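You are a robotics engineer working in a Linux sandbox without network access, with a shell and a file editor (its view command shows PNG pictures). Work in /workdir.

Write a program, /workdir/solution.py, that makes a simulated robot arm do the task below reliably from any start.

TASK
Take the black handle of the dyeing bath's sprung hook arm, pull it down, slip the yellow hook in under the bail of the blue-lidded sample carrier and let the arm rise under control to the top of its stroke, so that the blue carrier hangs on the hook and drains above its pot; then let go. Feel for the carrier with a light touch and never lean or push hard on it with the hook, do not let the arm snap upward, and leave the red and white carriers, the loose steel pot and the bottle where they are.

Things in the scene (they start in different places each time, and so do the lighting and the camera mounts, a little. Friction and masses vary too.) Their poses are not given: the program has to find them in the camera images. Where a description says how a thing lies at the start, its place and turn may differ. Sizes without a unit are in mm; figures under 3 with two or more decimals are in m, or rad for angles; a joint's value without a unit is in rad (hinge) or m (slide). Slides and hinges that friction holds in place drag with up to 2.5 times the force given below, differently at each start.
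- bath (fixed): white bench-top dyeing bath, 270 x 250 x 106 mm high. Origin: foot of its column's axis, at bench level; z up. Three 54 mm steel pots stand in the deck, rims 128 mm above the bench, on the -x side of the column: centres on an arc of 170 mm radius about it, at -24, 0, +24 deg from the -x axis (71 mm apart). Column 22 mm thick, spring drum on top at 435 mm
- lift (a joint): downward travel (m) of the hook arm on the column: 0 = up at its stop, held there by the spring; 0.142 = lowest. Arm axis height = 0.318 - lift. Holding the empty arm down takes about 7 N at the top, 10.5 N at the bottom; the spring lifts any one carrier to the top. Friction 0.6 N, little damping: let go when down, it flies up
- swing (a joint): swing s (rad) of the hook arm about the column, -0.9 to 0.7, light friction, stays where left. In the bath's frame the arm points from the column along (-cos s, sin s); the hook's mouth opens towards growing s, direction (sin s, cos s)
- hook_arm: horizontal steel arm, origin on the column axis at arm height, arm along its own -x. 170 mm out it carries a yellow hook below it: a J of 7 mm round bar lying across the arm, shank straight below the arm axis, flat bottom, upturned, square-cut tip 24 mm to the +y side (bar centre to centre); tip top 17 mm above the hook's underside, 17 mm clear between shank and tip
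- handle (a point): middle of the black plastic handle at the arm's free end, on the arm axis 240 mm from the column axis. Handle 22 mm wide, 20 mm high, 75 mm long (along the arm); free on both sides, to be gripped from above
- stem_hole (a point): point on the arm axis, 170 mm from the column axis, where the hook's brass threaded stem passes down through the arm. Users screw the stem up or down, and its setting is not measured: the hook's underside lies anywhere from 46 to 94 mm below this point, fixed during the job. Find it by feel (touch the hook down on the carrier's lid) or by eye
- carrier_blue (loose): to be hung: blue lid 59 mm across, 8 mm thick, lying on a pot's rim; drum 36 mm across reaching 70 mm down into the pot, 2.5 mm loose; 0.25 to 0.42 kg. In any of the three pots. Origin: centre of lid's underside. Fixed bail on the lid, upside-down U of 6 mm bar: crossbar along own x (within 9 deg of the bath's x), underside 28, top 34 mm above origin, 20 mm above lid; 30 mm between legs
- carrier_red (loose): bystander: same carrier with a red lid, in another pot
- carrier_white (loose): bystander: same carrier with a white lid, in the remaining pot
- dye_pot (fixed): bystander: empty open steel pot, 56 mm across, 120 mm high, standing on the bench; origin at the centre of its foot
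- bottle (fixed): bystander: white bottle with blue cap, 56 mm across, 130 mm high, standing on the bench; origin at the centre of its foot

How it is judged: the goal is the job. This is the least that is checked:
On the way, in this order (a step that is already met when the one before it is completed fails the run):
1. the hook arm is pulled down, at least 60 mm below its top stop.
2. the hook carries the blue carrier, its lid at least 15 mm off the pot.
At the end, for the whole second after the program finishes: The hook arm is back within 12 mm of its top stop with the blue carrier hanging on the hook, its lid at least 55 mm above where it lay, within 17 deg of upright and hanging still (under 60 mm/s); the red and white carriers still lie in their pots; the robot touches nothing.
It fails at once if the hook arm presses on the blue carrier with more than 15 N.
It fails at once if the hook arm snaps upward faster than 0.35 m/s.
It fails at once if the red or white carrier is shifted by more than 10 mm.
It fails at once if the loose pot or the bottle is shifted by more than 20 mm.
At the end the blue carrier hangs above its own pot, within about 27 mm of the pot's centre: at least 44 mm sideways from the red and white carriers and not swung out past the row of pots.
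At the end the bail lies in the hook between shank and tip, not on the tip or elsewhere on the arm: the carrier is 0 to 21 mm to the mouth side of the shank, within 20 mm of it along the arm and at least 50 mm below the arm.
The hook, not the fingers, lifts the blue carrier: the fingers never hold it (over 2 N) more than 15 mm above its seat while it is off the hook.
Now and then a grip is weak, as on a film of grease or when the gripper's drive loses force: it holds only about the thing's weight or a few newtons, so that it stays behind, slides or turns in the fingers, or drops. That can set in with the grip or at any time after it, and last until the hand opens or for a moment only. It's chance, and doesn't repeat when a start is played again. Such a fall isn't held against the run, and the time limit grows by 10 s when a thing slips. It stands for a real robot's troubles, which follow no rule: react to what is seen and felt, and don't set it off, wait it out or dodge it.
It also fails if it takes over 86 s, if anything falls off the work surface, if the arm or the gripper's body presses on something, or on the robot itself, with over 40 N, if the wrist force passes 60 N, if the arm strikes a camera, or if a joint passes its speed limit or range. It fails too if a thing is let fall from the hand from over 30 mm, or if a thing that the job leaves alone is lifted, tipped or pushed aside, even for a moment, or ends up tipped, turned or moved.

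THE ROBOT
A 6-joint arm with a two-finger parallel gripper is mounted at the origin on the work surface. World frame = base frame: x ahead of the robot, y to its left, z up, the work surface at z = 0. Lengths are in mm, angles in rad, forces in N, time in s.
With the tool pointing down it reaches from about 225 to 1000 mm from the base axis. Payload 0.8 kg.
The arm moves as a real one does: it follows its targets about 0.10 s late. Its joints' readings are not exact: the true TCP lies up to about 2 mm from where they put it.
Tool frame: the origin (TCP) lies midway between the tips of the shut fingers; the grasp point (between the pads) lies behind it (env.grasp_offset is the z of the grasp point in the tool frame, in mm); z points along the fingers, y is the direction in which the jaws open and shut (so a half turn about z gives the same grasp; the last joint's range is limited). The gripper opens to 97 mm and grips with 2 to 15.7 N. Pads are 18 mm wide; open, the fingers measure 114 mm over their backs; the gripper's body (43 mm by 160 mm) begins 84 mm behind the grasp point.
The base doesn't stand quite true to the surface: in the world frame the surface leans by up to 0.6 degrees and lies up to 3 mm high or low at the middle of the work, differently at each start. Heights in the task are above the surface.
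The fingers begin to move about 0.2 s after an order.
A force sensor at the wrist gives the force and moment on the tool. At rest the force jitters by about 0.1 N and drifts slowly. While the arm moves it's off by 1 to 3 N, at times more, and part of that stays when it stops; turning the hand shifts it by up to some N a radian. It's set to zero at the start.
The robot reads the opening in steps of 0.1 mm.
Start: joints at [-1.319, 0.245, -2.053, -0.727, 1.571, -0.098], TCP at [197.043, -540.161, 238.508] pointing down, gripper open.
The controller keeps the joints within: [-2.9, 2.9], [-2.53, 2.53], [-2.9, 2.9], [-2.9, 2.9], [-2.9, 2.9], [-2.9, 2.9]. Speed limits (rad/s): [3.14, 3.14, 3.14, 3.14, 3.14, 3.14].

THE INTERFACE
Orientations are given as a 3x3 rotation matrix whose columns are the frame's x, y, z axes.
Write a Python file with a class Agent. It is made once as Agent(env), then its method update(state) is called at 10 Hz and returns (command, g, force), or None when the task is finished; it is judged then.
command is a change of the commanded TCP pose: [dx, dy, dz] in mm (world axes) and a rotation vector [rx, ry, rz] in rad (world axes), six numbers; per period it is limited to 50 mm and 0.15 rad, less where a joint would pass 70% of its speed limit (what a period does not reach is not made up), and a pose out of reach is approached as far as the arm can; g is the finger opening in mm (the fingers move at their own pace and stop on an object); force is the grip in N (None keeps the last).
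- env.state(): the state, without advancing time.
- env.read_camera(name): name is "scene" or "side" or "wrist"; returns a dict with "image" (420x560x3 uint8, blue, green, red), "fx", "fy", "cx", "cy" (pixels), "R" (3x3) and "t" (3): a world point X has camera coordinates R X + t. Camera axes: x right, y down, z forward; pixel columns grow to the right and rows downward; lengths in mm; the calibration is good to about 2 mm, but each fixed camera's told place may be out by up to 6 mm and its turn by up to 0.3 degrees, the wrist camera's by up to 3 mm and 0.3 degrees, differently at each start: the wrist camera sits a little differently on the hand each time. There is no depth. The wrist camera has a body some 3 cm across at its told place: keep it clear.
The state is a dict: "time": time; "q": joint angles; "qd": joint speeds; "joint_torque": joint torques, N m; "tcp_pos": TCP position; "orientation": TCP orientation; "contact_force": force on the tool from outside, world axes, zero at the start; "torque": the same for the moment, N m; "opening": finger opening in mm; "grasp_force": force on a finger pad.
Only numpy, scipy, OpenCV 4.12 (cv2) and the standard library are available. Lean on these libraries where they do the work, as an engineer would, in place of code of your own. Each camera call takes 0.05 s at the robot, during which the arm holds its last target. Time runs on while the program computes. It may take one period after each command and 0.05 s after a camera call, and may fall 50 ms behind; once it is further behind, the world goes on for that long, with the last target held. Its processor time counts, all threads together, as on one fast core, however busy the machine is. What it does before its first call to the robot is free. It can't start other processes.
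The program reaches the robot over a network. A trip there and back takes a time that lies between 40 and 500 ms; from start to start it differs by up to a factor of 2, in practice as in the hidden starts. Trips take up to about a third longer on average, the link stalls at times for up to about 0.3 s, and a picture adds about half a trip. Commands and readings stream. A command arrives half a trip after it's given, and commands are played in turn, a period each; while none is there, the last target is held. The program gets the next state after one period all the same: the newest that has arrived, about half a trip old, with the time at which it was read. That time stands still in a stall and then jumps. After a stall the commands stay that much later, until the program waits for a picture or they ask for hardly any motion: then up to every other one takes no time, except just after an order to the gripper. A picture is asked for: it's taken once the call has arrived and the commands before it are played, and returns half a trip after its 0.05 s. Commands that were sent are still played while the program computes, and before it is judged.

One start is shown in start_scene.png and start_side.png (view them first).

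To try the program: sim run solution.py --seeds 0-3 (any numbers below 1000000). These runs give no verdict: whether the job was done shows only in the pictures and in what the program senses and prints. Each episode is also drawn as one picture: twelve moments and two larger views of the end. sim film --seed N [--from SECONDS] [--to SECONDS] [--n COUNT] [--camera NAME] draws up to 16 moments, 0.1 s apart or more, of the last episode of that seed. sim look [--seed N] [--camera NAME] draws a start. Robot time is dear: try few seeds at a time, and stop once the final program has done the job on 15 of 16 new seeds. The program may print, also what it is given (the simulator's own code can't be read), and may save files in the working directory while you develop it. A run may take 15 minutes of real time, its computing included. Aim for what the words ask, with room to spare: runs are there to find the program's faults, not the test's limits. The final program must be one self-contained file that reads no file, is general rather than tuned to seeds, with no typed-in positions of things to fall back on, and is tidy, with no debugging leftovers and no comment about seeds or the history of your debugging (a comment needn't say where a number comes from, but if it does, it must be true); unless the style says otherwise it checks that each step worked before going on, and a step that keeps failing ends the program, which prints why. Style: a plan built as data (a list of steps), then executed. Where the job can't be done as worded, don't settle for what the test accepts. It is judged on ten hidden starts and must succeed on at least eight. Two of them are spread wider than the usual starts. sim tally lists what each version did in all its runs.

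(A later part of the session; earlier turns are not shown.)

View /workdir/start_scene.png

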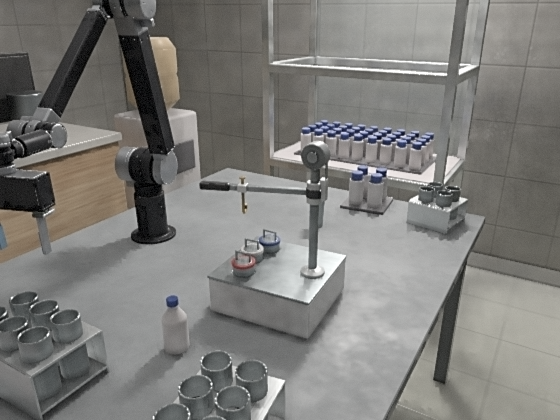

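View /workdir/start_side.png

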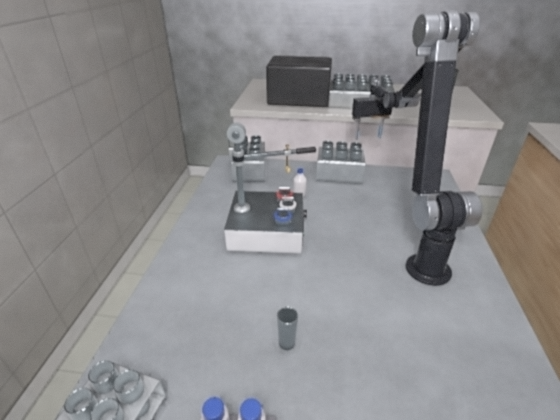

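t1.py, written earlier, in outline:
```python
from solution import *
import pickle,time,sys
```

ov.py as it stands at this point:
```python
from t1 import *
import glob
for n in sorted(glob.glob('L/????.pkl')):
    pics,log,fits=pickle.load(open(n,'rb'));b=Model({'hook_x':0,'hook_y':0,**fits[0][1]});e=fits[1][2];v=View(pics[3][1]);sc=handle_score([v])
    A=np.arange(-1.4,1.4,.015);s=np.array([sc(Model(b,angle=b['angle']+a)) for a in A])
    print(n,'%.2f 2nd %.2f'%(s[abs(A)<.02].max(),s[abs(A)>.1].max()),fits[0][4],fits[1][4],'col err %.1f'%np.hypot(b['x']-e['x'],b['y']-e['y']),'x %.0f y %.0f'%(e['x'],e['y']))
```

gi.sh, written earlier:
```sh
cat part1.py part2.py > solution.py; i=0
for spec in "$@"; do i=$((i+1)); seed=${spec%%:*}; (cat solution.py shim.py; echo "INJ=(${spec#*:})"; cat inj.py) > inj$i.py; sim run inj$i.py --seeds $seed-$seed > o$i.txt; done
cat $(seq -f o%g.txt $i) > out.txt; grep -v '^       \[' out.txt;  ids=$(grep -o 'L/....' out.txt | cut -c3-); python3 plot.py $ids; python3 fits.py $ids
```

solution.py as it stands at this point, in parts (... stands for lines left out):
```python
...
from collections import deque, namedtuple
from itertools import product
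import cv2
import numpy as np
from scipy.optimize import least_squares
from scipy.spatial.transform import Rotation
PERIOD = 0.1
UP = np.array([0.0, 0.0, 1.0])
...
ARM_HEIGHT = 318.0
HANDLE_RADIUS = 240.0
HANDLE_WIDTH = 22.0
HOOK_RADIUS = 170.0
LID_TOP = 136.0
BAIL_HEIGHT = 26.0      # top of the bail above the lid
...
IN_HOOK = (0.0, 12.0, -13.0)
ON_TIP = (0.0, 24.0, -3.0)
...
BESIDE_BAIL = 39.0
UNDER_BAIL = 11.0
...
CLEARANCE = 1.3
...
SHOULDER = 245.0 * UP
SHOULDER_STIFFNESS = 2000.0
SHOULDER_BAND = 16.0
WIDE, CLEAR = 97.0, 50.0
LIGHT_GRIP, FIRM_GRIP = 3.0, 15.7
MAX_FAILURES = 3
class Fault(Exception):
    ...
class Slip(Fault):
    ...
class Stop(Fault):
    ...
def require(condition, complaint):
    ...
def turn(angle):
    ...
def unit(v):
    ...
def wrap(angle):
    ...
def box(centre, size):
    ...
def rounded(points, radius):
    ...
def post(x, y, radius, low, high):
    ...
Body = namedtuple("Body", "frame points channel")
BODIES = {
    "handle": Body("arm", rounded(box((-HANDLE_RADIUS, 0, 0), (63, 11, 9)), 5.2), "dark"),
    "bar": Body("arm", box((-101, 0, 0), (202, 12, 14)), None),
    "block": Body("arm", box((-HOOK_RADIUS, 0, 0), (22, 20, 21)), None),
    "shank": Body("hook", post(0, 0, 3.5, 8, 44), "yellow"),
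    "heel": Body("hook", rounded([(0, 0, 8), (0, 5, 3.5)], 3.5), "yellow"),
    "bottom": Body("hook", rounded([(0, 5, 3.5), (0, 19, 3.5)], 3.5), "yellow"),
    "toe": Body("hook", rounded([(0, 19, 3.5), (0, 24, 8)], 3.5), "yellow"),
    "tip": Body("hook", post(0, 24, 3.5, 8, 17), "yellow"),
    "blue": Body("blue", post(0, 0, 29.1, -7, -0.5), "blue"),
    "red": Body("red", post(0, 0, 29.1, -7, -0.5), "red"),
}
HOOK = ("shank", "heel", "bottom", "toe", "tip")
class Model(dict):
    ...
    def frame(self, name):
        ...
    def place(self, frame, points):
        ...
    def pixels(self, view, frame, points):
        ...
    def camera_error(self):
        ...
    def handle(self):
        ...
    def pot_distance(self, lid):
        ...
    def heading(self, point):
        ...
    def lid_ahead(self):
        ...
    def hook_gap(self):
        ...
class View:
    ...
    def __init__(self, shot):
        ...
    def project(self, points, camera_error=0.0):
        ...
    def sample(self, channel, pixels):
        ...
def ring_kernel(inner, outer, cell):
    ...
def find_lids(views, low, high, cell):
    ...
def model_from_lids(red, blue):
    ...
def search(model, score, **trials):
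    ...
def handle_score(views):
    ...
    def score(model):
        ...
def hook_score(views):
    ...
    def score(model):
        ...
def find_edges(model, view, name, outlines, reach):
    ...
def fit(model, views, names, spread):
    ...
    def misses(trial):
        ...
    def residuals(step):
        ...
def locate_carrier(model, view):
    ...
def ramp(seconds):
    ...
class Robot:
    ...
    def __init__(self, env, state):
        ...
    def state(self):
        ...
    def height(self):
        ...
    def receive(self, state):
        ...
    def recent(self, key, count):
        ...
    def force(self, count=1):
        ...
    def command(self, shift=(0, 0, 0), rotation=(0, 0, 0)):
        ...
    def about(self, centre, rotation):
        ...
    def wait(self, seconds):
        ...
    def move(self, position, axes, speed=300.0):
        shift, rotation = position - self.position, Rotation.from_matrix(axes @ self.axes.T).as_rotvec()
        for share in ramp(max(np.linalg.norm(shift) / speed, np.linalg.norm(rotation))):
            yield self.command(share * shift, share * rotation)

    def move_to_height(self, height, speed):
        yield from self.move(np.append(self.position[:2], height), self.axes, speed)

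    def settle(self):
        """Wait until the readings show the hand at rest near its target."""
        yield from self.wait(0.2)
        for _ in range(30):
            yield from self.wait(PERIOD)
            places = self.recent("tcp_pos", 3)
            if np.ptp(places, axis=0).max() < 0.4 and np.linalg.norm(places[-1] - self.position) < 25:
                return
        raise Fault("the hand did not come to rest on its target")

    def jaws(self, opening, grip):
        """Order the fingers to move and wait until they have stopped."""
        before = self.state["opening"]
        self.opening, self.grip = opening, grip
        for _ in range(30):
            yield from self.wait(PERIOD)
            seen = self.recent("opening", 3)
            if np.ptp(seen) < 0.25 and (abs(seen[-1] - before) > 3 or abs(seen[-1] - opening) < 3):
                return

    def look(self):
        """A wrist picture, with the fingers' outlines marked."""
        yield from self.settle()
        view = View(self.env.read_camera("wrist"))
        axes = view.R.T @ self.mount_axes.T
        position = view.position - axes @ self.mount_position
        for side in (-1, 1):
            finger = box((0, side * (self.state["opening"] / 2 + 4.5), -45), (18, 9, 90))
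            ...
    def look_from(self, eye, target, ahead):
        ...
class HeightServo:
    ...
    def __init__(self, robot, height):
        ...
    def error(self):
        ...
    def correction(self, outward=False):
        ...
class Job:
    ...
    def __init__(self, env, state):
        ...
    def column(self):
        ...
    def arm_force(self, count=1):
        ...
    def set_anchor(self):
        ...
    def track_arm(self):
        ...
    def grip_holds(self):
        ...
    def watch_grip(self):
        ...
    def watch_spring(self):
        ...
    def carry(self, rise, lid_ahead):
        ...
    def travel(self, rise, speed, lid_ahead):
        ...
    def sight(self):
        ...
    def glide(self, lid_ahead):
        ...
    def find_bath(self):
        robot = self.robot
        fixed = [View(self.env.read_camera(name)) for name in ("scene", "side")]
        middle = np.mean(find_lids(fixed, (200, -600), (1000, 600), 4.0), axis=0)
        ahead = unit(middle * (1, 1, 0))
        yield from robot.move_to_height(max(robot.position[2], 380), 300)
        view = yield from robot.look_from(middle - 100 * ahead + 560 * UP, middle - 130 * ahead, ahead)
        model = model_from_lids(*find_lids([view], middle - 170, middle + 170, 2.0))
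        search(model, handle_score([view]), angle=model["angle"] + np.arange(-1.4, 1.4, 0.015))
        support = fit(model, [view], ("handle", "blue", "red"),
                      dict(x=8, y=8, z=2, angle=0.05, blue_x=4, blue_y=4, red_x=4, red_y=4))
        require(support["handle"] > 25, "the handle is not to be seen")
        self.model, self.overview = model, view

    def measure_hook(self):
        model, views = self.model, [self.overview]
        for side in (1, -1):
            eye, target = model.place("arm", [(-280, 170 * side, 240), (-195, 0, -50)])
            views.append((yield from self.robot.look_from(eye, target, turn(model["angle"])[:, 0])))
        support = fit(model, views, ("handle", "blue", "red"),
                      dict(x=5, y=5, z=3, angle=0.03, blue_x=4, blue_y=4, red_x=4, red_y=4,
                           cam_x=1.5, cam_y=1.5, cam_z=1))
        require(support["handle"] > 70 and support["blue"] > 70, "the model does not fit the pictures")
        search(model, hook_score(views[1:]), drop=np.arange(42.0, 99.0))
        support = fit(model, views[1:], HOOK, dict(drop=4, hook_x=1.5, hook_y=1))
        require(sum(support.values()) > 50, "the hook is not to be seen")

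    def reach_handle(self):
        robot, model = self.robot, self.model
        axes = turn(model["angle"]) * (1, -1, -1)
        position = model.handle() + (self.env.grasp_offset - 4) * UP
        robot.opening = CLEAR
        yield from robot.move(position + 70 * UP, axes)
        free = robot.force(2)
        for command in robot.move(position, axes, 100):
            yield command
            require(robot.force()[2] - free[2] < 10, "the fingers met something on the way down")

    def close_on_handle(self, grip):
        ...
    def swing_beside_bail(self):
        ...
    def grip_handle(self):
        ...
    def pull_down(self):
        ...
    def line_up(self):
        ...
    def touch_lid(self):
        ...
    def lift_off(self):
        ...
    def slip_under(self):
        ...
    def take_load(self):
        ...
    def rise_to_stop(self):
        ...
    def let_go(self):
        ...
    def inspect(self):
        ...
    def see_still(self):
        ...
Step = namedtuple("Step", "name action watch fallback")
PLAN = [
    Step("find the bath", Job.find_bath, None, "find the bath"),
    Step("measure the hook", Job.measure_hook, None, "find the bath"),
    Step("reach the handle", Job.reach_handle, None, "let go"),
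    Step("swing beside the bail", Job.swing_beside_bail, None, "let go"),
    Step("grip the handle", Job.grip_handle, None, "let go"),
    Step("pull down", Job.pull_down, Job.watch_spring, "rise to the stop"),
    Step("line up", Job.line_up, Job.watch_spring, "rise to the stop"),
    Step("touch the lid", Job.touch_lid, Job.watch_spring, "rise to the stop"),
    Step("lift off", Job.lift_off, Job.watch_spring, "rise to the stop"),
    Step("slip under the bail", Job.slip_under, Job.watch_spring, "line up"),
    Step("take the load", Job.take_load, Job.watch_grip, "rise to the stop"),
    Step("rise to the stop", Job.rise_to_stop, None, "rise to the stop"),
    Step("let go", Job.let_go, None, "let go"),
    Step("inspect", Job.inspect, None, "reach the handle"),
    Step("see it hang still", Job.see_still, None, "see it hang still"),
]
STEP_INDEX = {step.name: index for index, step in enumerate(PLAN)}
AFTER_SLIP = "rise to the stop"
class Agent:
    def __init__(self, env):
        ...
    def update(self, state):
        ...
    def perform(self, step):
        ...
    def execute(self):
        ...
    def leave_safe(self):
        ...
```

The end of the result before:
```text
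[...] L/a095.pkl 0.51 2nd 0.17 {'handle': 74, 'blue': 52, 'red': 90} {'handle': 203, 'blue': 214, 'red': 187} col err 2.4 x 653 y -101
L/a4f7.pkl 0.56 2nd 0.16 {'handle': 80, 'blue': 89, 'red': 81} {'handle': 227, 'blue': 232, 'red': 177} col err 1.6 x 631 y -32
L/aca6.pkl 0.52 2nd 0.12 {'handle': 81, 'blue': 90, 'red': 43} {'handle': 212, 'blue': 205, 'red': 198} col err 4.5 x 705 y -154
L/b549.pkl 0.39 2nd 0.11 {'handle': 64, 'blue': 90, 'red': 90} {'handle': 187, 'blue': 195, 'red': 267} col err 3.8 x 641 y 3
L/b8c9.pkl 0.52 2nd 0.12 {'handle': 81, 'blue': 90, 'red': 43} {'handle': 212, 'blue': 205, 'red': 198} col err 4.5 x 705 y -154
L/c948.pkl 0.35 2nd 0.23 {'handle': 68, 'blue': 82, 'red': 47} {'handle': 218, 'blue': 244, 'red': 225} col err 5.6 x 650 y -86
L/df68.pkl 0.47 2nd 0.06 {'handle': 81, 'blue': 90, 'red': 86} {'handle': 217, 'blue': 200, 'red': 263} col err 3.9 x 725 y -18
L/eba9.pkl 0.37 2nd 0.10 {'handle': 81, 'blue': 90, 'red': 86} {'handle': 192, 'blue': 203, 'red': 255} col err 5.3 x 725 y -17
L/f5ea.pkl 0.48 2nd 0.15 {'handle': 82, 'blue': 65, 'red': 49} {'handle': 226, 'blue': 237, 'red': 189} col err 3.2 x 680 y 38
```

```bash
cd /workdir; cat > ov.py <<'E'
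from t1 import *
import glob
seen=set();out=[]
for n in sorted(glob.glob('L/????.pkl')):
    pics,log,fits=pickle.load(open(n,'rb'));b=Model({'hook_x':0,'hook_y':0,**fits[0][1]});e=fits[1][2];k=(round(e['x']/5),round(e['y']/5))
    if k in seen: continue
    seen.add(k);V=[View(pics[i][1]) for i in (3,1,2)];A=np.arange(-1.4,1.4,.015);o=[]
    S=[np.array([handle_score([v])(Model(b,angle=b['angle']+a)) for a in A]) for v in V]
    for s in S+[sum(S)/3,(2*S[0]+S[1]+S[2])/4]: o.append('%.2f/%.2f'%(s[abs(A)<.035].max(),s[abs(A)>.12].max()))
    print(n,o);out.append(pics[3][1]['image'][:300,60:500])
out+=[out[0]*0]*(-len(out)%4)
cv2.imwrite('z.png',np.vstack([np.hstack(out[i:i+4]) for i in range(0,len(out),4)]))
E
python3 ov.py
```

View /workdir/z.png

```text
L/071e.pkl ['0.56/0.16', '0.08/0.12', '0.43/0.11', '0.33/0.04', '0.39/0.05']
L/2c41.pkl ['0.31/0.02', '0.08/0.11', '0.08/0.05', '0.14/0.03', '0.17/0.03']
L/373e.pkl ['0.24/0.16', '0.31/0.11', '0.35/0.03', '0.24/0.05', '0.24/0.08']
L/37c9.pkl ['0.34/0.16', '0.16/0.21', '0.48/0.09', '0.27/0.08', '0.26/0.08']
L/3e9f.pkl ['0.54/0.08', '0.05/0.21', '0.35/0.07', '0.26/0.06', '0.33/0.03']
L/44f6.pkl ['0.35/0.23', '0.33/0.18', '0.38/0.13', '0.28/0.07', '0.30/0.11']
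L/46eb.pkl ['0.48/0.15', '0.11/0.17', '0.28/0.14', '0.23/0.04', '0.29/0.05']
L/5c1e.pkl ['0.38/0.15', '0.37/0.22', '0.46/0.03', '0.39/0.08', '0.38/0.06']
L/9496.pkl ['0.44/0.18', '0.26/0.10', '0.23/0.07', '0.22/0.06', '0.27/0.09']
L/a095.pkl ['0.51/0.17', '0.05/0.22', '0.27/0.06', '0.19/0.07', '0.26/0.08']
L/aca6.pkl ['0.52/0.12', '0.09/0.17', '0.34/0.09', '0.28/0.07', '0.33/0.06']
L/b549.pkl ['0.39/0.11', '0.14/0.20', '0.61/0.13', '0.31/0.05', '0.31/0.03']
L/df68.pkl ['0.47/0.06', '0.47/0.36', '-0.10/0.24', '0.25/0.07', '0.28/0.05']
L/eba9.pkl ['0.42/0.10', '0.48/0.36', '-0.07/0.22', '0.25/0.07', '0.28/0.06']
```

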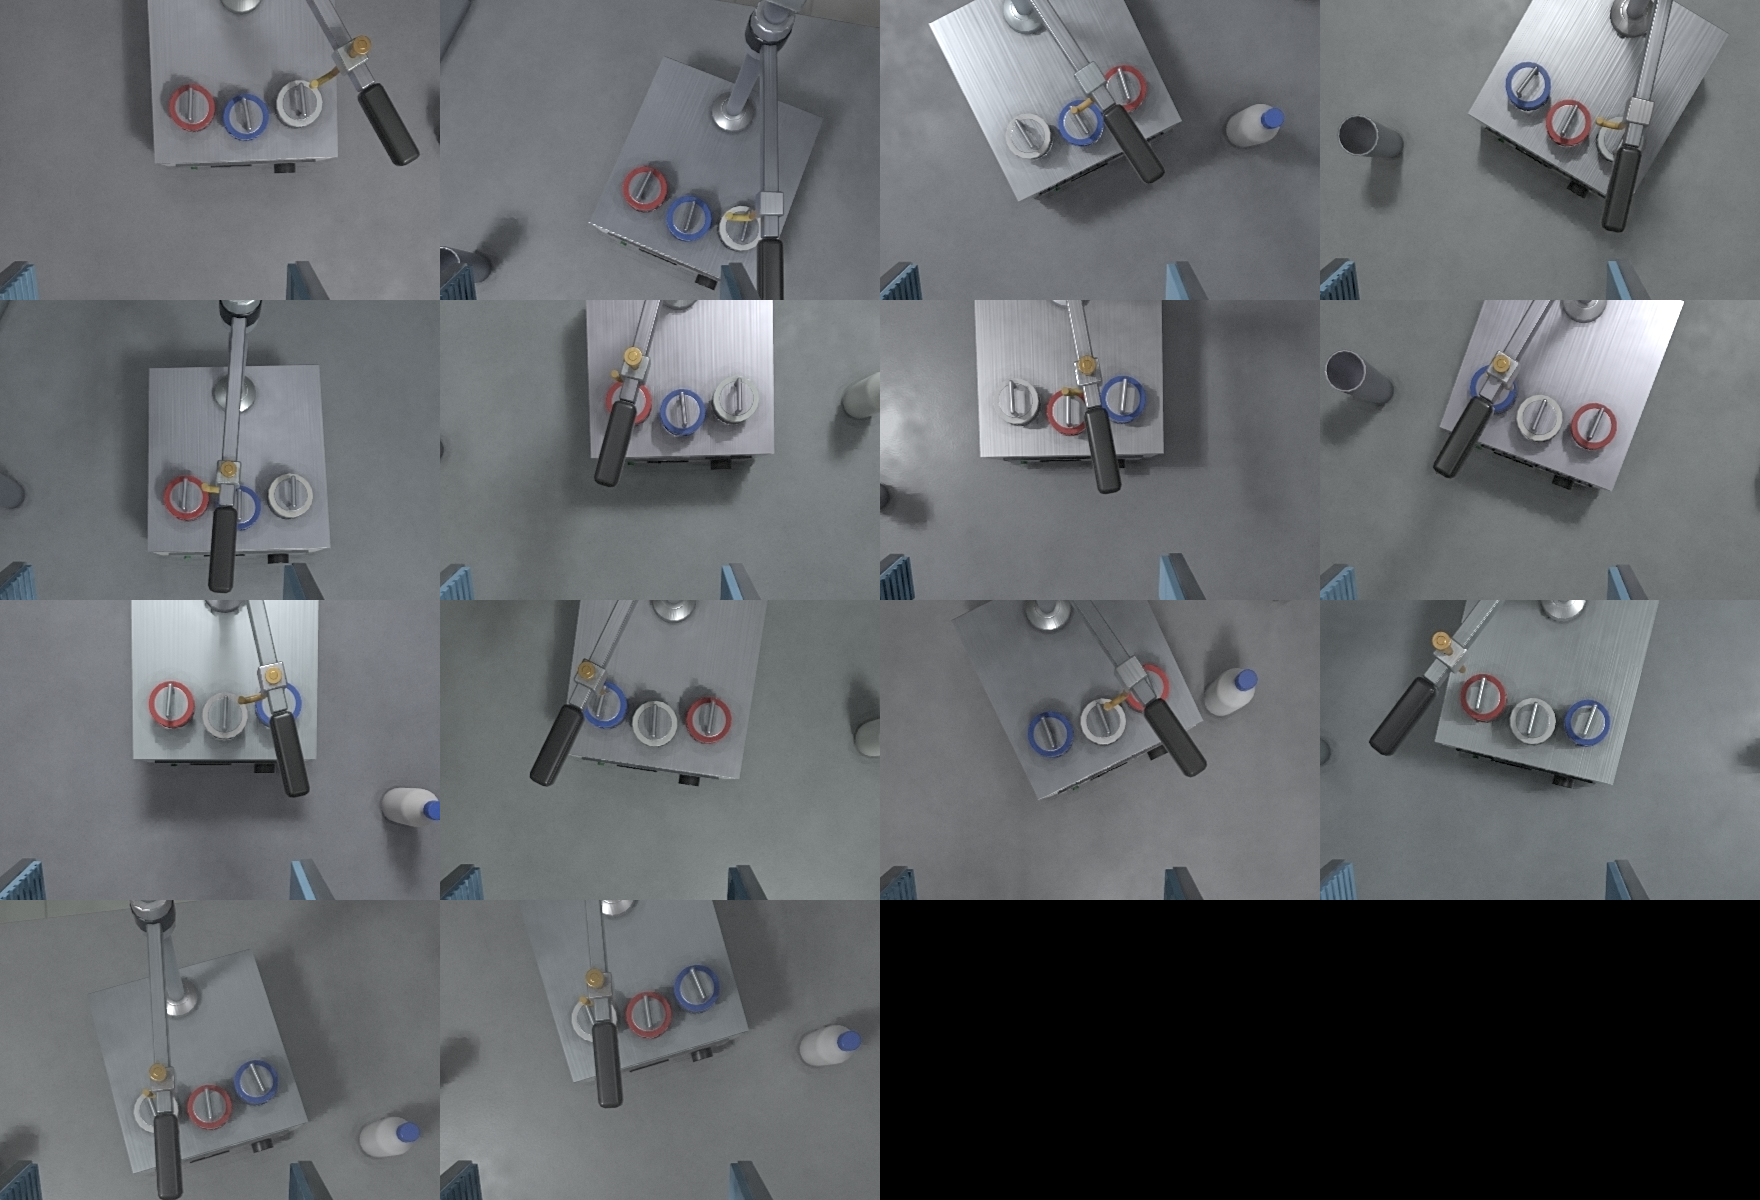

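```bash
cd /workdir; python3 - <<'E'
s=open('part2.py').read()
def rep(a,b,new):
    global s
    i=s.index(a);j=s.index(b,i);s=s[:i]+new+s[j:]
rep('    def settle','    def jaws','''    def settle(self):
        """Wait until the readings show the hand at rest near its target.

        A free hand that stays short of it was held back by the controller's
        limits, and is commanded on from where it is.
        """
        free = self.opening > 0
        yield from self.wait(0.2)
        for waited in range(35):
            yield self.command()
            places, axes = self.recent("tcp_pos", 3), np.array(self.state["orientation"])
            if np.ptp(places, axis=0).max() > 0.4:
                continue
            miss = np.linalg.norm(places[-1] - self.position)
            twist = Rotation.from_matrix(axes @ self.axes.T).magnitude()
            if (miss < 4 and twist < 0.02) or (not free and miss < 25):
                return
            if free and waited >= 15:
                self.position, self.axes = places[-1], axes
                return
        raise Fault("the hand did not come to rest on its target")

''')
s=s.replace('''        search(model, handle_score([view]), angle=model["angle"] + np.arange(-1.4, 1.4, 0.015))''','''        search(model, handle_score([view, view] + fixed), angle=model["angle"] + np.arange(-1.4, 1.4, 0.015))''')
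s=s.replace('''        yield from robot.move(position + 70 * UP, axes)
''','''        yield from robot.move(position + 70 * UP, axes)
        yield from robot.settle()
''')
s=s.replace('''        support = fit(model, views[1:], HOOK, dict(drop=4, hook_x=1.5, hook_y=1))
        require(sum(support.values()) > 50, "the hook is not to be seen")
''','''        support = fit(model, views[1:], HOOK, dict(drop=4, hook_x=1.5, hook_y=1))
        require(sum(support.values()) > 40, "the hook is not to be seen")
        model.update(hook_x=0.0, hook_y=0.0)
''')
open('part2.py','w').write(s)
E
bash gi.sh "27:'high',7,0,0"; cat solution.py | sed -n '1,60p;285,800p'
```

View /workdir/m.png

```text
seed 27: ran (55.86 s, 0.06 s of it while the program computed)
  peaks (forces smoothed over 0.04 s; joint_speed as a share of its limit): {'wrist_N': 12.62, 'joint_speed': 0.5}
  printed:
    /workdir/L/9397.pkl
    48.7 s, slip under the bail: the spring's pull is not felt: the handle slides in the fingers
    54.3 s, inspect: the blue carrier is perched: neither in the hook nor in its pot
    Giving up at 'inspect' after 1 failure(s): the blue carrier is perched: neither in the hook nor in its pot.
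    0.0 find | 4.8 measure | 9.7 reach | 13.1 swing | 16.7 grip | 17.6 pull [a39.0 g99.4] | 20.5 line [a42.4 g35.5] | 24.3 touch [a39.6 g5.7] | 28.9 lift [a39.8 g0.4] | 33.3 slip [a39.8 g8.6] | 48.7 rise [a26.6 g8.3] | 52.0 let [a25.4 g98.2] | 53.9 inspect
       zerr all -1.54..1.45  under -1.54..1.45  press 2.5
seed 27 drawn, picture: /workdir/pics/film_42_27.png
1 run
"""Hang the blue sample carrier on the dyeing bath's sprung hook arm.

The fixed cameras find the red and blue lids; a silhouette model of arm, hook
and lids is then fitted to wrist pictures. The last millimetres of the hook's
height are found by touching the blue lid. PLAN, at the end, lists the steps.
Units: mm, rad, N, s.
"""
from collections import deque, namedtuple
from itertools import product

import cv2
import numpy as np
from scipy.optimize import least_squares
from scipy.spatial.transform import Rotation

PERIOD = 0.1
UP = np.array([0.0, 0.0, 1.0])

# The bath.
ARM_HEIGHT = 318.0
HANDLE_RADIUS = 240.0
HANDLE_WIDTH = 22.0
HOOK_RADIUS = 170.0
LID_TOP = 136.0
BAIL_HEIGHT = 26.0      # top of the bail above the lid
# Where a carrier's lid is in the hook's frame, with its bail in the hook and on the hook's tip.
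IN_HOOK = (0.0, 12.0, -13.0)
ON_TIP = (0.0, 24.0, -3.0)

# The shank's distance from the blue lid's centre, along the hook's arc.
BESIDE_BAIL = 39.0
UNDER_BAIL = 11.0
# The hook passes under the bail with its underside 0 to 3 mm above the lid.
CLEARANCE = 1.3

# The robot's shoulder: height of its axis, servo stiffness (N m/rad), and a
# low estimate of the torque it takes to reverse against its friction (N m).
SHOULDER = 245.0 * UP
SHOULDER_STIFFNESS = 2000.0
SHOULDER_BAND = 16.0

WIDE, CLEAR = 97.0, 50.0
LIGHT_GRIP, FIRM_GRIP = 3.0, 15.7
MAX_FAILURES = 3


class Fault(Exception):
    """A step did not work."""


class Slip(Fault):
    """The handle has moved in the fingers."""


class Stop(Fault):
    """Trying again would do harm."""


def require(condition, complaint):
    if not condition:
    else:
        covers = [n for n in ("handle", "bar", "block") + HOOK if n != name]
    keep = np.all((pixels > reach) & (pixels < view.size - reach), axis=1)
    for outline, margin in ([(outlines[n], 0.5 if n in HOOK else 3) for n in covers]
                            + [(finger, 8) for finger in view.fingers]):
        keep &= [cv2.pointPolygonTest(outline, p, True) < -margin for p in (pixels + normals).tolist()]

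    offsets = np.arange(-reach - 1, reach + 1.01, 0.5)
    profile = view.sample(body.channel, pixels[:, None] + offsets[:, None] * normals[:, None])
    fall, offsets = profile[:, :-4] - profile[:, 4:], offsets[2:-2]
    best = (fall * (1 - 0.3 * (offsets / reach) ** 2)).argmax(axis=1)
    strength = fall[np.arange(len(fall)), best]
    near = np.abs(offsets - offsets[best, None]) <= 1.5
    weights = np.maximum(fall - 0.5 * strength[:, None], 0) * near + 1e-9
    found = pixels + normals * (weights @ offsets / weights.sum(axis=1))[:, None]
    keep &= strength > 0.06
    return points[keep], normals[keep], found[keep]


def fit(model, views, names, spread):
    """Fit the named bodies' outlines, changing the values in spread (their standard deviations).

    Returns, for each body, the number of outline points that end up on an edge.
    """
    keys, scale = list(spread), np.array(list(spread.values()))
    prior = np.array([model[k] for k in keys])
    change = np.zeros(len(keys))

    def misses(trial):
        return [np.sum((trial.pixels(view, BODIES[name].frame, points) - found) * normals, axis=1)
                for view, name, points, normals, found in edges]

    def residuals(step):
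        trial = Model(model, **dict(zip(keys, prior + step * scale)))
        miss = np.concatenate(misses(trial))
        softened = np.sign(miss) * np.sqrt(np.log1p((miss / 0.7) ** 2))
        on_arc = [(trial.pot_distance(lid) - HOOK_RADIUS) / 1.5 for lid in ("blue", "red") if lid in names]
        return np.concatenate([0.4 * softened, step, on_arc])

    for reach in (12, 7, 4, 3):
        edges = []
        for view in views:
            outlines = {n: cv2.convexHull(model.pixels(view, b.frame, b.points).astype(np.float32))
                        for n, b in BODIES.items()}
            edges += [(view, n) + find_edges(model, view, n, outlines, reach) for n in names]
        change = least_squares(residuals, change, max_nfev=12, ftol=1e-3).x
        model.update(zip(keys, prior + change * scale))
    support = dict.fromkeys(names, 0)
    for edge, miss in zip(edges, misses(model)):
        support[edge[1]] += int(np.sum(np.abs(miss) < 1.5))
    return support


def locate_carrier(model, view):
    """Where the blue carrier is ("seated", "hanging", "perched" or "lost"), and the model that shows it."""
    options = [Model(model)]
    for point in (IN_HOOK, ON_TIP):
        x, y, z = model.place("hook", point)
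        options.append(Model(model, blue_x=x, blue_y=y, blue_z=z - model["z"] - LID_TOP))
    spreads = [dict(blue_x=1.5, blue_y=1.5)] + 2 * [dict(blue_x=5, blue_y=5, blue_z=3)]
    support = [fit(option, [view], ("blue",), spread)["blue"] for option, spread in zip(options, spreads)]
    best = options[int(np.argmax(support))]
    if max(support) < 15:
        return "lost", model
    if best is options[0]:
        return "seated", best
    in_hook = 2 < best.lid_ahead() < 19 and abs(best.hook_gap() + IN_HOOK[2]) < 9
    return "hanging" if in_hook else "perched", best


# --------------------------------------------------------------------- robot

def ramp(seconds):
    """Shares of a motion, one a period, that start and stop smoothly and add up to 1."""
    count = int(1.3 * seconds / PERIOD) + 2
    from_end = np.minimum(np.arange(count), np.arange(count)[::-1]) + 0.5
    speed = np.minimum(1.0, from_end / (0.23 * count))
    return speed / speed.sum()


class Robot:
    """Motions as generators that yield one command a period."""

    def __init__(self, env, state):
        self.env = env
        self.readings = deque([state], maxlen=60)
        self.fresh = True
        self.position = np.array(state["tcp_pos"], float)
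        self.axes = np.array(state["orientation"], float)
        self.opening, self.grip = WIDE, FIRM_GRIP
        self.force_zero = np.zeros(3)
        camera = View(env.read_camera("wrist"))
        self.mount_axes = self.axes.T @ camera.R.T
        self.mount_position = self.axes.T @ (camera.position - self.position)

    @property
    def state(self):
        return self.readings[-1]

    @property
    def height(self):
        return self.state["tcp_pos"][2]

    def receive(self, state):
        self.fresh = state["time"] > self.state["time"]
        if self.fresh:
            self.readings.append(state)

    def recent(self, key, count):
        return np.array([state[key] for state in list(self.readings)[-count:]])

    def force(self, count=1):
        return self.recent("contact_force", count).mean(axis=0) - self.force_zero

    def command(self, shift=(0, 0, 0), rotation=(0, 0, 0)):
        self.position = self.position + shift
        self.axes = Rotation.from_rotvec(rotation).as_matrix() @ self.axes
        return np.concatenate([shift, rotation]), self.opening, self.grip

    def about(self, centre, rotation):
        """The change of pose (shift, rotation) that turns the hand about centre."""
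        radius = self.position - centre
        return np.array([Rotation.from_rotvec(rotation).apply(radius) - radius, rotation])

    def wait(self, seconds):
        for _ in range(round(seconds / PERIOD)):
            yield self.command()

    def move(self, position, axes, speed=300.0):
        shift, rotation = position - self.position, Rotation.from_matrix(axes @ self.axes.T).as_rotvec()
        for share in ramp(max(np.linalg.norm(shift) / speed, np.linalg.norm(rotation))):
            yield self.command(share * shift, share * rotation)

    def move_to_height(self, height, speed):
        yield from self.move(np.append(self.position[:2], height), self.axes, speed)

    def settle(self):
        """Wait until the readings show the hand at rest near its target.

        A free hand that stays short of it was held back by the controller's
        limits, and is commanded on from where it is.
        """
        free = self.opening > 0
        yield from self.wait(0.2)
        for waited in range(35):
            yield self.command()
            places, axes = self.recent("tcp_pos", 3), np.array(self.state["orientation"])
            if np.ptp(places, axis=0).max() > 0.4:
                continue
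            miss = np.linalg.norm(places[-1] - self.position)
            twist = Rotation.from_matrix(axes @ self.axes.T).magnitude()
            if (miss < 4 and twist < 0.02) or (not free and miss < 25):
                return
            if free and waited >= 15:
                self.position, self.axes = places[-1], axes
                return
        raise Fault("the hand did not come to rest on its target")

    def jaws(self, opening, grip):
        """Order the fingers to move and wait until they have stopped."""
        before = self.state["opening"]
        self.opening, self.grip = opening, grip
        for _ in range(30):
            yield from self.wait(PERIOD)
            seen = self.recent("opening", 3)
            if np.ptp(seen) < 0.25 and (abs(seen[-1] - before) > 3 or abs(seen[-1] - opening) < 3):
                return

    def look(self):
        """A wrist picture, with the fingers' outlines marked."""
        yield from self.settle()
        view = View(self.env.read_camera("wrist"))
        axes = view.R.T @ self.mount_axes.T
        position = view.position - axes @ self.mount_position
        for side in (-1, 1):
            finger = box((0, side * (self.state["opening"] / 2 + 4.5), -45), (18, 9, 90))
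            view.fingers.append(cv2.convexHull(view.project(finger @ axes.T + position).astype(np.float32)))
        return view

    def look_from(self, eye, target, ahead):
        """Take a wrist picture of target from eye, with the direction ahead upward in it."""
        forward = unit(target - eye)
        right = unit(np.cross(forward, ahead))
        axes = np.column_stack([right, np.cross(forward, right), forward]) @ self.mount_axes.T
        yield from self.move(eye - axes @ self.mount_position, axes)
        return (yield from self.look())


class HeightServo:
    """Holds the hand's measured height by turning the shoulder alone.

    Joint friction leaves the hand millimetres from its target. The shoulder's
    torque tells how far it is from breaking loose, so most of that slack can be
    crossed at once. To be made while the hand is sinking.
    """

    def __init__(self, robot, height):
        self.robot, self.height = robot, height
        self.sinking_torque = np.median(robot.recent("joint_torque", 8)[:, 1])
        self.rising_torque = self.sinking_torque - SHOULDER_BAND
        self.pause = 0

    def error(self):
        return self.height - self.robot.height

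    def correction(self, outward=False):
        """This period's change of pose.

        A swing away from the robot turns the shoulder as sinking does, one towards
        it as rising does; slack is crossed against that only for a large error.
        """
        robot, error = self.robot, self.error()
        torque, heading = robot.state["joint_torque"][1], robot.state["q"][0]
        self.rising_torque = min(self.rising_torque, robot.recent("joint_torque", 3)[:, 1].max())
        angle = -np.clip(0.15 * error, -0.3, 0.3) / np.hypot(*robot.position[:2])
        slack = (self.rising_torque if error > 0 else self.sinking_torque) - torque
        self.pause -= robot.fresh
        tolerance = 0.25 if outward == (error < 0) else 0.75
        if self.pause <= 0 and abs(error) > tolerance and slack * np.sign(angle) > 4:
            angle, self.pause = 0.7 * slack / SHOULDER_STIFFNESS, 7
        return robot.about(SHOULDER, angle * robot.fresh * turn(heading)[:, 1])


# ----------------------------------------------------------------------- job

class Job:
    """The steps. Each is a generator of commands that raises Fault if it did not work."""

    def __init__(self, env, state):
        self.env = env
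        self.robot = Robot(env, state)
        self.model = None
        self.overview = None
        self.anchor = None          # hand position, arm angle and lift, while the handle is held
        self.top_height = None      # hand height with the arm at its stop
        self.gripped_width = None
        self.servo = None           # holds the hook at the height of the gap under the bail

    # Helpers for the held arm.

    def column(self):
        return np.array([self.model["x"], self.model["y"], 0.0])

    def arm_force(self, count=1):
        """Force on the hand: towards the column, towards the hook's mouth, and up."""
        return self.robot.force(count) @ turn(self.model["angle"])

    def set_anchor(self):
        self.anchor = (self.robot.state["tcp_pos"], self.model["angle"], self.model["lift"])

    def track_arm(self):
        """Move the model's arm along with the hand that holds it."""
        if self.anchor is not None:
            (start, angle, lift), now = self.anchor, self.robot.state["tcp_pos"]
            self.model["angle"] = angle + wrap(self.model.heading(now) - self.model.heading(start))
            self.model["lift"] = lift + start[2] - now[2]

    def grip_holds(self):
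        state = self.robot.state
        return abs(state["opening"] - self.gripped_width) < 1.5 and state["grasp_force"] > FIRM_GRIP / 2

    def watch_grip(self):
        if not self.grip_holds():
            raise Slip("the fingers lost their hold on the handle")
        require(np.linalg.norm(self.robot.force()) < 35, "the arm is jammed")

    def watch_spring(self):
        self.watch_grip()
        if self.top_height - self.robot.height > 6 and self.robot.force(2)[2] < 4:
            raise Slip("the spring's pull is not felt: the handle slides in the fingers")
        require(self.robot.force(2)[2] < 19, "the hook presses on something")

    def carry(self, rise, lid_ahead):
        """One period's rise of the held arm, keeping its swing and giving way to force along it."""
        robot, model = self.robot, self.model
        push = self.arm_force(2)[0]
        give = 0.015 * (push - np.clip(push, -2, 2)) * turn(model["angle"])[:, 0]
        off = np.clip(lid_ahead - model.lid_ahead(), -6, 6)
        angle = 0.13 * (off - np.clip(off, -0.5, 0.5)) / HOOK_RADIUS
        shift, rotation = robot.about(self.column(), angle * robot.fresh * UP)
        return robot.command(shift + give * robot.fresh + rise * UP, rotation)

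    def travel(self, rise, speed, lid_ahead):
        for share in ramp(abs(rise) / speed):
            yield self.carry(share * rise, lid_ahead)

    def sight(self):
        """Measure where the held arm is in relation to the lids."""
        model = self.model
        view = yield from self.robot.look()
        expected = model["lift"]
        seen = Model(model)
        support = fit(seen, [view], ("handle", "blue", "red"),
                      dict(x=2, y=2, angle=0.01, lift=3, blue_x=1.5, blue_y=1.5, cam_x=2, cam_y=2))
        if support["handle"] < 10 or abs(seen["lift"] - expected) > 8:
            raise Slip("the handle is not where it was gripped")
        model.update(seen, lift=expected)
        self.set_anchor()

    def glide(self, lid_ahead):
        """Swing the hook until the lid is this far ahead, pausing whenever its height is off."""
        robot, model = self.robot, self.model
        direction = np.sign(model.lid_ahead() - lid_ahead)
        rest, covered = self.arm_force(3), 0.0
        for _ in range(200):
            remaining = direction * (model.lid_ahead() - lid_ahead)
            if remaining < 0.8:
                return
            push = self.arm_force(2) - rest
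            require(-direction * push[1] < 4 and push[2] < 6, "the hook is blocked")
            speed = min(2.5 + 0.3 * covered, 5.5, 1.5 + 1.2 * remaining)
            advance = PERIOD * speed * robot.fresh * np.clip((0.8 - abs(self.servo.error())) / 0.45, 0, 1)
            covered += advance
            outward = direction * turn(model["angle"])[:, 1] @ robot.position > 0
            swing = robot.about(self.column(), -direction * advance / HOOK_RADIUS * UP)
            yield robot.command(*(swing + self.servo.correction(outward)))
        raise Fault("the hook did not arrive")

    # The steps of the plan.

    def find_bath(self):
        robot = self.robot
        fixed = [View(self.env.read_camera(name)) for name in ("scene", "side")]
        middle = np.mean(find_lids(fixed, (200, -600), (1000, 600), 4.0), axis=0)
        ahead = unit(middle * (1, 1, 0))
        yield from robot.move_to_height(max(robot.position[2], 380), 300)
        view = yield from robot.look_from(middle - 100 * ahead + 560 * UP, middle - 130 * ahead, ahead)
        model = model_from_lids(*find_lids([view], middle - 170, middle + 170, 2.0))
        search(model, handle_score([view, view] + fixed), angle=model["angle"] + np.arange(-1.4, 1.4, 0.015))
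        support = fit(model, [view], ("handle", "blue", "red"),
                      dict(x=8, y=8, z=2, angle=0.05, blue_x=4, blue_y=4, red_x=4, red_y=4))
        require(support["handle"] > 25, "the handle is not to be seen")
        self.model, self.overview = model, view

    def measure_hook(self):
        model, views = self.model, [self.overview]
        for side in (1, -1):
            eye, target = model.place("arm", [(-280, 170 * side, 240), (-195, 0, -50)])
            views.append((yield from self.robot.look_from(eye, target, turn(model["angle"])[:, 0])))
        support = fit(model, views, ("handle", "blue", "red"),
                      dict(x=5, y=5, z=3, angle=0.03, blue_x=4, blue_y=4, red_x=4, red_y=4,
                           cam_x=1.5, cam_y=1.5, cam_z=1))
        require(support["handle"] > 70 and support["blue"] > 70, "the model does not fit the pictures")
        search(model, hook_score(views[1:]), drop=np.arange(42.0, 99.0))
        support = fit(model, views[1:], HOOK, dict(drop=4, hook_x=1.5, hook_y=1))
        require(sum(support.values()) > 40, "the hook is not to be seen")
        model.update(hook_x=0.0, hook_y=0.0)

    def reach_handle(self):
        robot, model = self.robot, self.model
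        axes = turn(model["angle"]) * (1, -1, -1)
        position = model.handle() + (self.env.grasp_offset - 4) * UP
        robot.opening = CLEAR
        yield from robot.move(position + 70 * UP, axes)
        yield from robot.settle()
        free = robot.force(2)
        for command in robot.move(position, axes, 100):
            yield command
            require(robot.force()[2] - free[2] < 10, "the fingers met something on the way down")

    def close_on_handle(self, grip):
        yield from self.robot.jaws(0, grip)
        require(abs(self.robot.state["opening"] - HANDLE_WIDTH) < 3, "the handle is not between the fingers")

    def swing_beside_bail(self):
        """The long swing is made in a light grip, in which the handle can find its own place."""
        robot, model = self.robot, self.model
        angle = (BESIDE_BAIL - model.lid_ahead()) / HOOK_RADIUS
        if abs(angle) * HOOK_RADIUS > 4:
            yield from self.close_on_handle(LIGHT_GRIP)
            for share in ramp(abs(angle) * HANDLE_RADIUS / 120):
                yield robot.command(*robot.about(self.column(), share * angle * UP))
            model["angle"] += angle
            yield from robot.settle()
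            yield from robot.jaws(HANDLE_WIDTH + 10, LIGHT_GRIP)

    def grip_handle(self):
        robot = self.robot
        yield from robot.settle()
        robot.force_zero = robot.recent("contact_force", 3).mean(axis=0)
        yield from self.close_on_handle(FIRM_GRIP)
        self.gripped_width, self.top_height = robot.state["opening"], robot.height
        self.set_anchor()
        require(self.grip_holds(), "the grip is weak")

    def pull_down(self):
        """Bring the hook to just above the bails."""
        first, total = 14.0, self.model.hook_gap() - BAIL_HEIGHT - 2
        yield from self.travel(-first, 25, BESIDE_BAIL)
        yield from self.travel(first - total, 55, BESIDE_BAIL)
        yield from self.sight()

    def line_up(self):
        """Bring the hook down beside the bail, to a little above the lid."""
        robot, model = self.robot, self.model
        for _ in range(40):
            if abs(model.lid_ahead() - BESIDE_BAIL) < 3:
                break
            yield self.carry(0.0, BESIDE_BAIL)
        require(abs(model.lid_ahead() - BESIDE_BAIL) < 3, "the hook is not beside the bail")
        free = robot.force(3)[2]
        for command in self.travel(5 - model.hook_gap(), 15, BESIDE_BAIL):
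            yield command
            require(robot.force(2)[2] - free < 4.5, "the hook met something on the way down")
        yield from robot.settle()

    def touch_lid(self):
        """Sink slowly until the lid is felt."""
        robot = self.robot
        trace = deque([(robot.height, robot.force(3)[2])] * 16, maxlen=16)
        for _ in range(200):
            yield robot.command(-0.13 * robot.fresh * UP)
            trace.append((robot.height, robot.force()[2]))
            heights, forces = np.array(trace).T
            pressed = forces - np.median(forces[:-4])
            if pressed[-1] > 1.8:
                self.servo = HeightServo(robot, heights[pressed < 0.7][-1] + CLEARANCE)
                return
            if self.model.hook_gap() < -11:
                break
        raise Fault("the lid was not felt")

    def lift_off(self):
        """Raise the hook to the middle of the gap under the bail."""
        for _ in range(60):
            yield self.robot.command(*self.servo.correction())
            if np.abs(self.robot.recent("tcp_pos", 2)[:, 2] - self.servo.height).max() < 0.4:
                return
        raise Fault("the hook did not lift off the lid")

    def slip_under(self):
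        try:
            yield from self.glide(UNDER_BAIL)
        except Fault:
            yield from self.glide(BESIDE_BAIL)
            yield from self.travel(10, 15, BESIDE_BAIL)
            yield from self.sight()
            raise
        yield from self.sight()
        if self.model.lid_ahead() > UNDER_BAIL + 3:
            yield from self.glide(UNDER_BAIL)

    def take_load(self):
        """Rise until the hook has lifted the carrier off its seat."""
        robot = self.robot
        empty = robot.force(3)[2]
        for _ in range(60):
            risen = -self.servo.error()
            if risen > 20:
                break
            if risen < 7:
                empty = robot.force(3)[2]
            require(robot.force(2)[2] > -3, "the hook is caught")
            yield self.carry(1.3 * robot.fresh, UNDER_BAIL)
        yield from robot.settle()
        require(empty - robot.force(3)[2] > 1.2, "the carrier's weight is not felt")

    def rise_to_stop(self):
        """Follow the arm up until the stop takes the spring's pull.

        The last part is slow, and so is all of it once the handle has slid up the fingers.
        """
        robot, lid_ahead = self.robot, self.model.lid_ahead()
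        distance = max(self.top_height - 6 - robot.height, 0.0)
        for share in ramp(distance / 45):
            if not self.grip_holds() or robot.force(2)[2] < 0.5:
                break
            yield self.carry(share * distance, lid_ahead)
        for _ in range(150):
            left = self.top_height + 2 - robot.height
            if left < 0 or robot.force(2)[2] < -1:
                return
            yield self.carry((1.5 if left > 22 else 0.6) * robot.fresh, lid_ahead)
        raise Fault("the arm did not reach its stop")

    def let_go(self):
        robot, model = self.robot, self.model
        yield from robot.jaws(CLEAR, LIGHT_GRIP)
        require(robot.state["opening"] > CLEAR - 10, "the fingers did not open")
        self.anchor, model["lift"] = None, 0.0
        yield from robot.move_to_height(model.handle()[2] + 60, 120)

    def inspect(self):
        """See that the arm is at the top and the carrier hangs in the hook."""
        model = self.model
        view = yield from self.robot.look()
        search(model, handle_score([view]), angle=model["angle"] + np.arange(-0.3, 0.3, 0.01))
        support = fit(model, [view], ("handle",), dict(x=1.5, y=1.5, angle=0.02, lift=3))
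        require(support["handle"] > 25 and model["lift"] < 12, "the arm is not seen at its top stop")
        model["lift"] = 0.0
        place, self.model = locate_carrier(model, view)
        require(place != "seated", "the blue carrier still lies in its pot")
        if place != "hanging":
            raise Stop(f"the blue carrier is {place}: neither in the hook nor in its pot")

    def see_still(self):
        before = self.model.frame("blue")[1]
        view = yield from self.robot.look()
        fit(self.model, [view], ("blue",), dict(blue_x=5, blue_y=5))
        if np.linalg.norm(self.model.frame("blue")[1] - before) > 1.5:
            yield from self.robot.wait(2.0)
            raise Fault("the carrier is swinging")


# ---------------------------------------------------------------------- plan

# watch runs every period of the step; fallback names the step to go on with if it fails.
# After a slip the arm is always brought back up and gripped afresh.
Step = namedtuple("Step", "name action watch fallback")
PLAN = [
    Step("find the bath", Job.find_bath, None, "find the bath"),
    Step("measure the hook", Job.measure_hook, None, "find the bath"),
    Step("reach the handle", Job.reach_handle, None, "let go"),
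    Step("swing beside the bail", Job.swing_beside_bail, None, "let go"),
    Step("grip the handle", Job.grip_handle, None, "let go"),
    Step("pull down", Job.pull_down, Job.watch_spring, "rise to the stop"),
```

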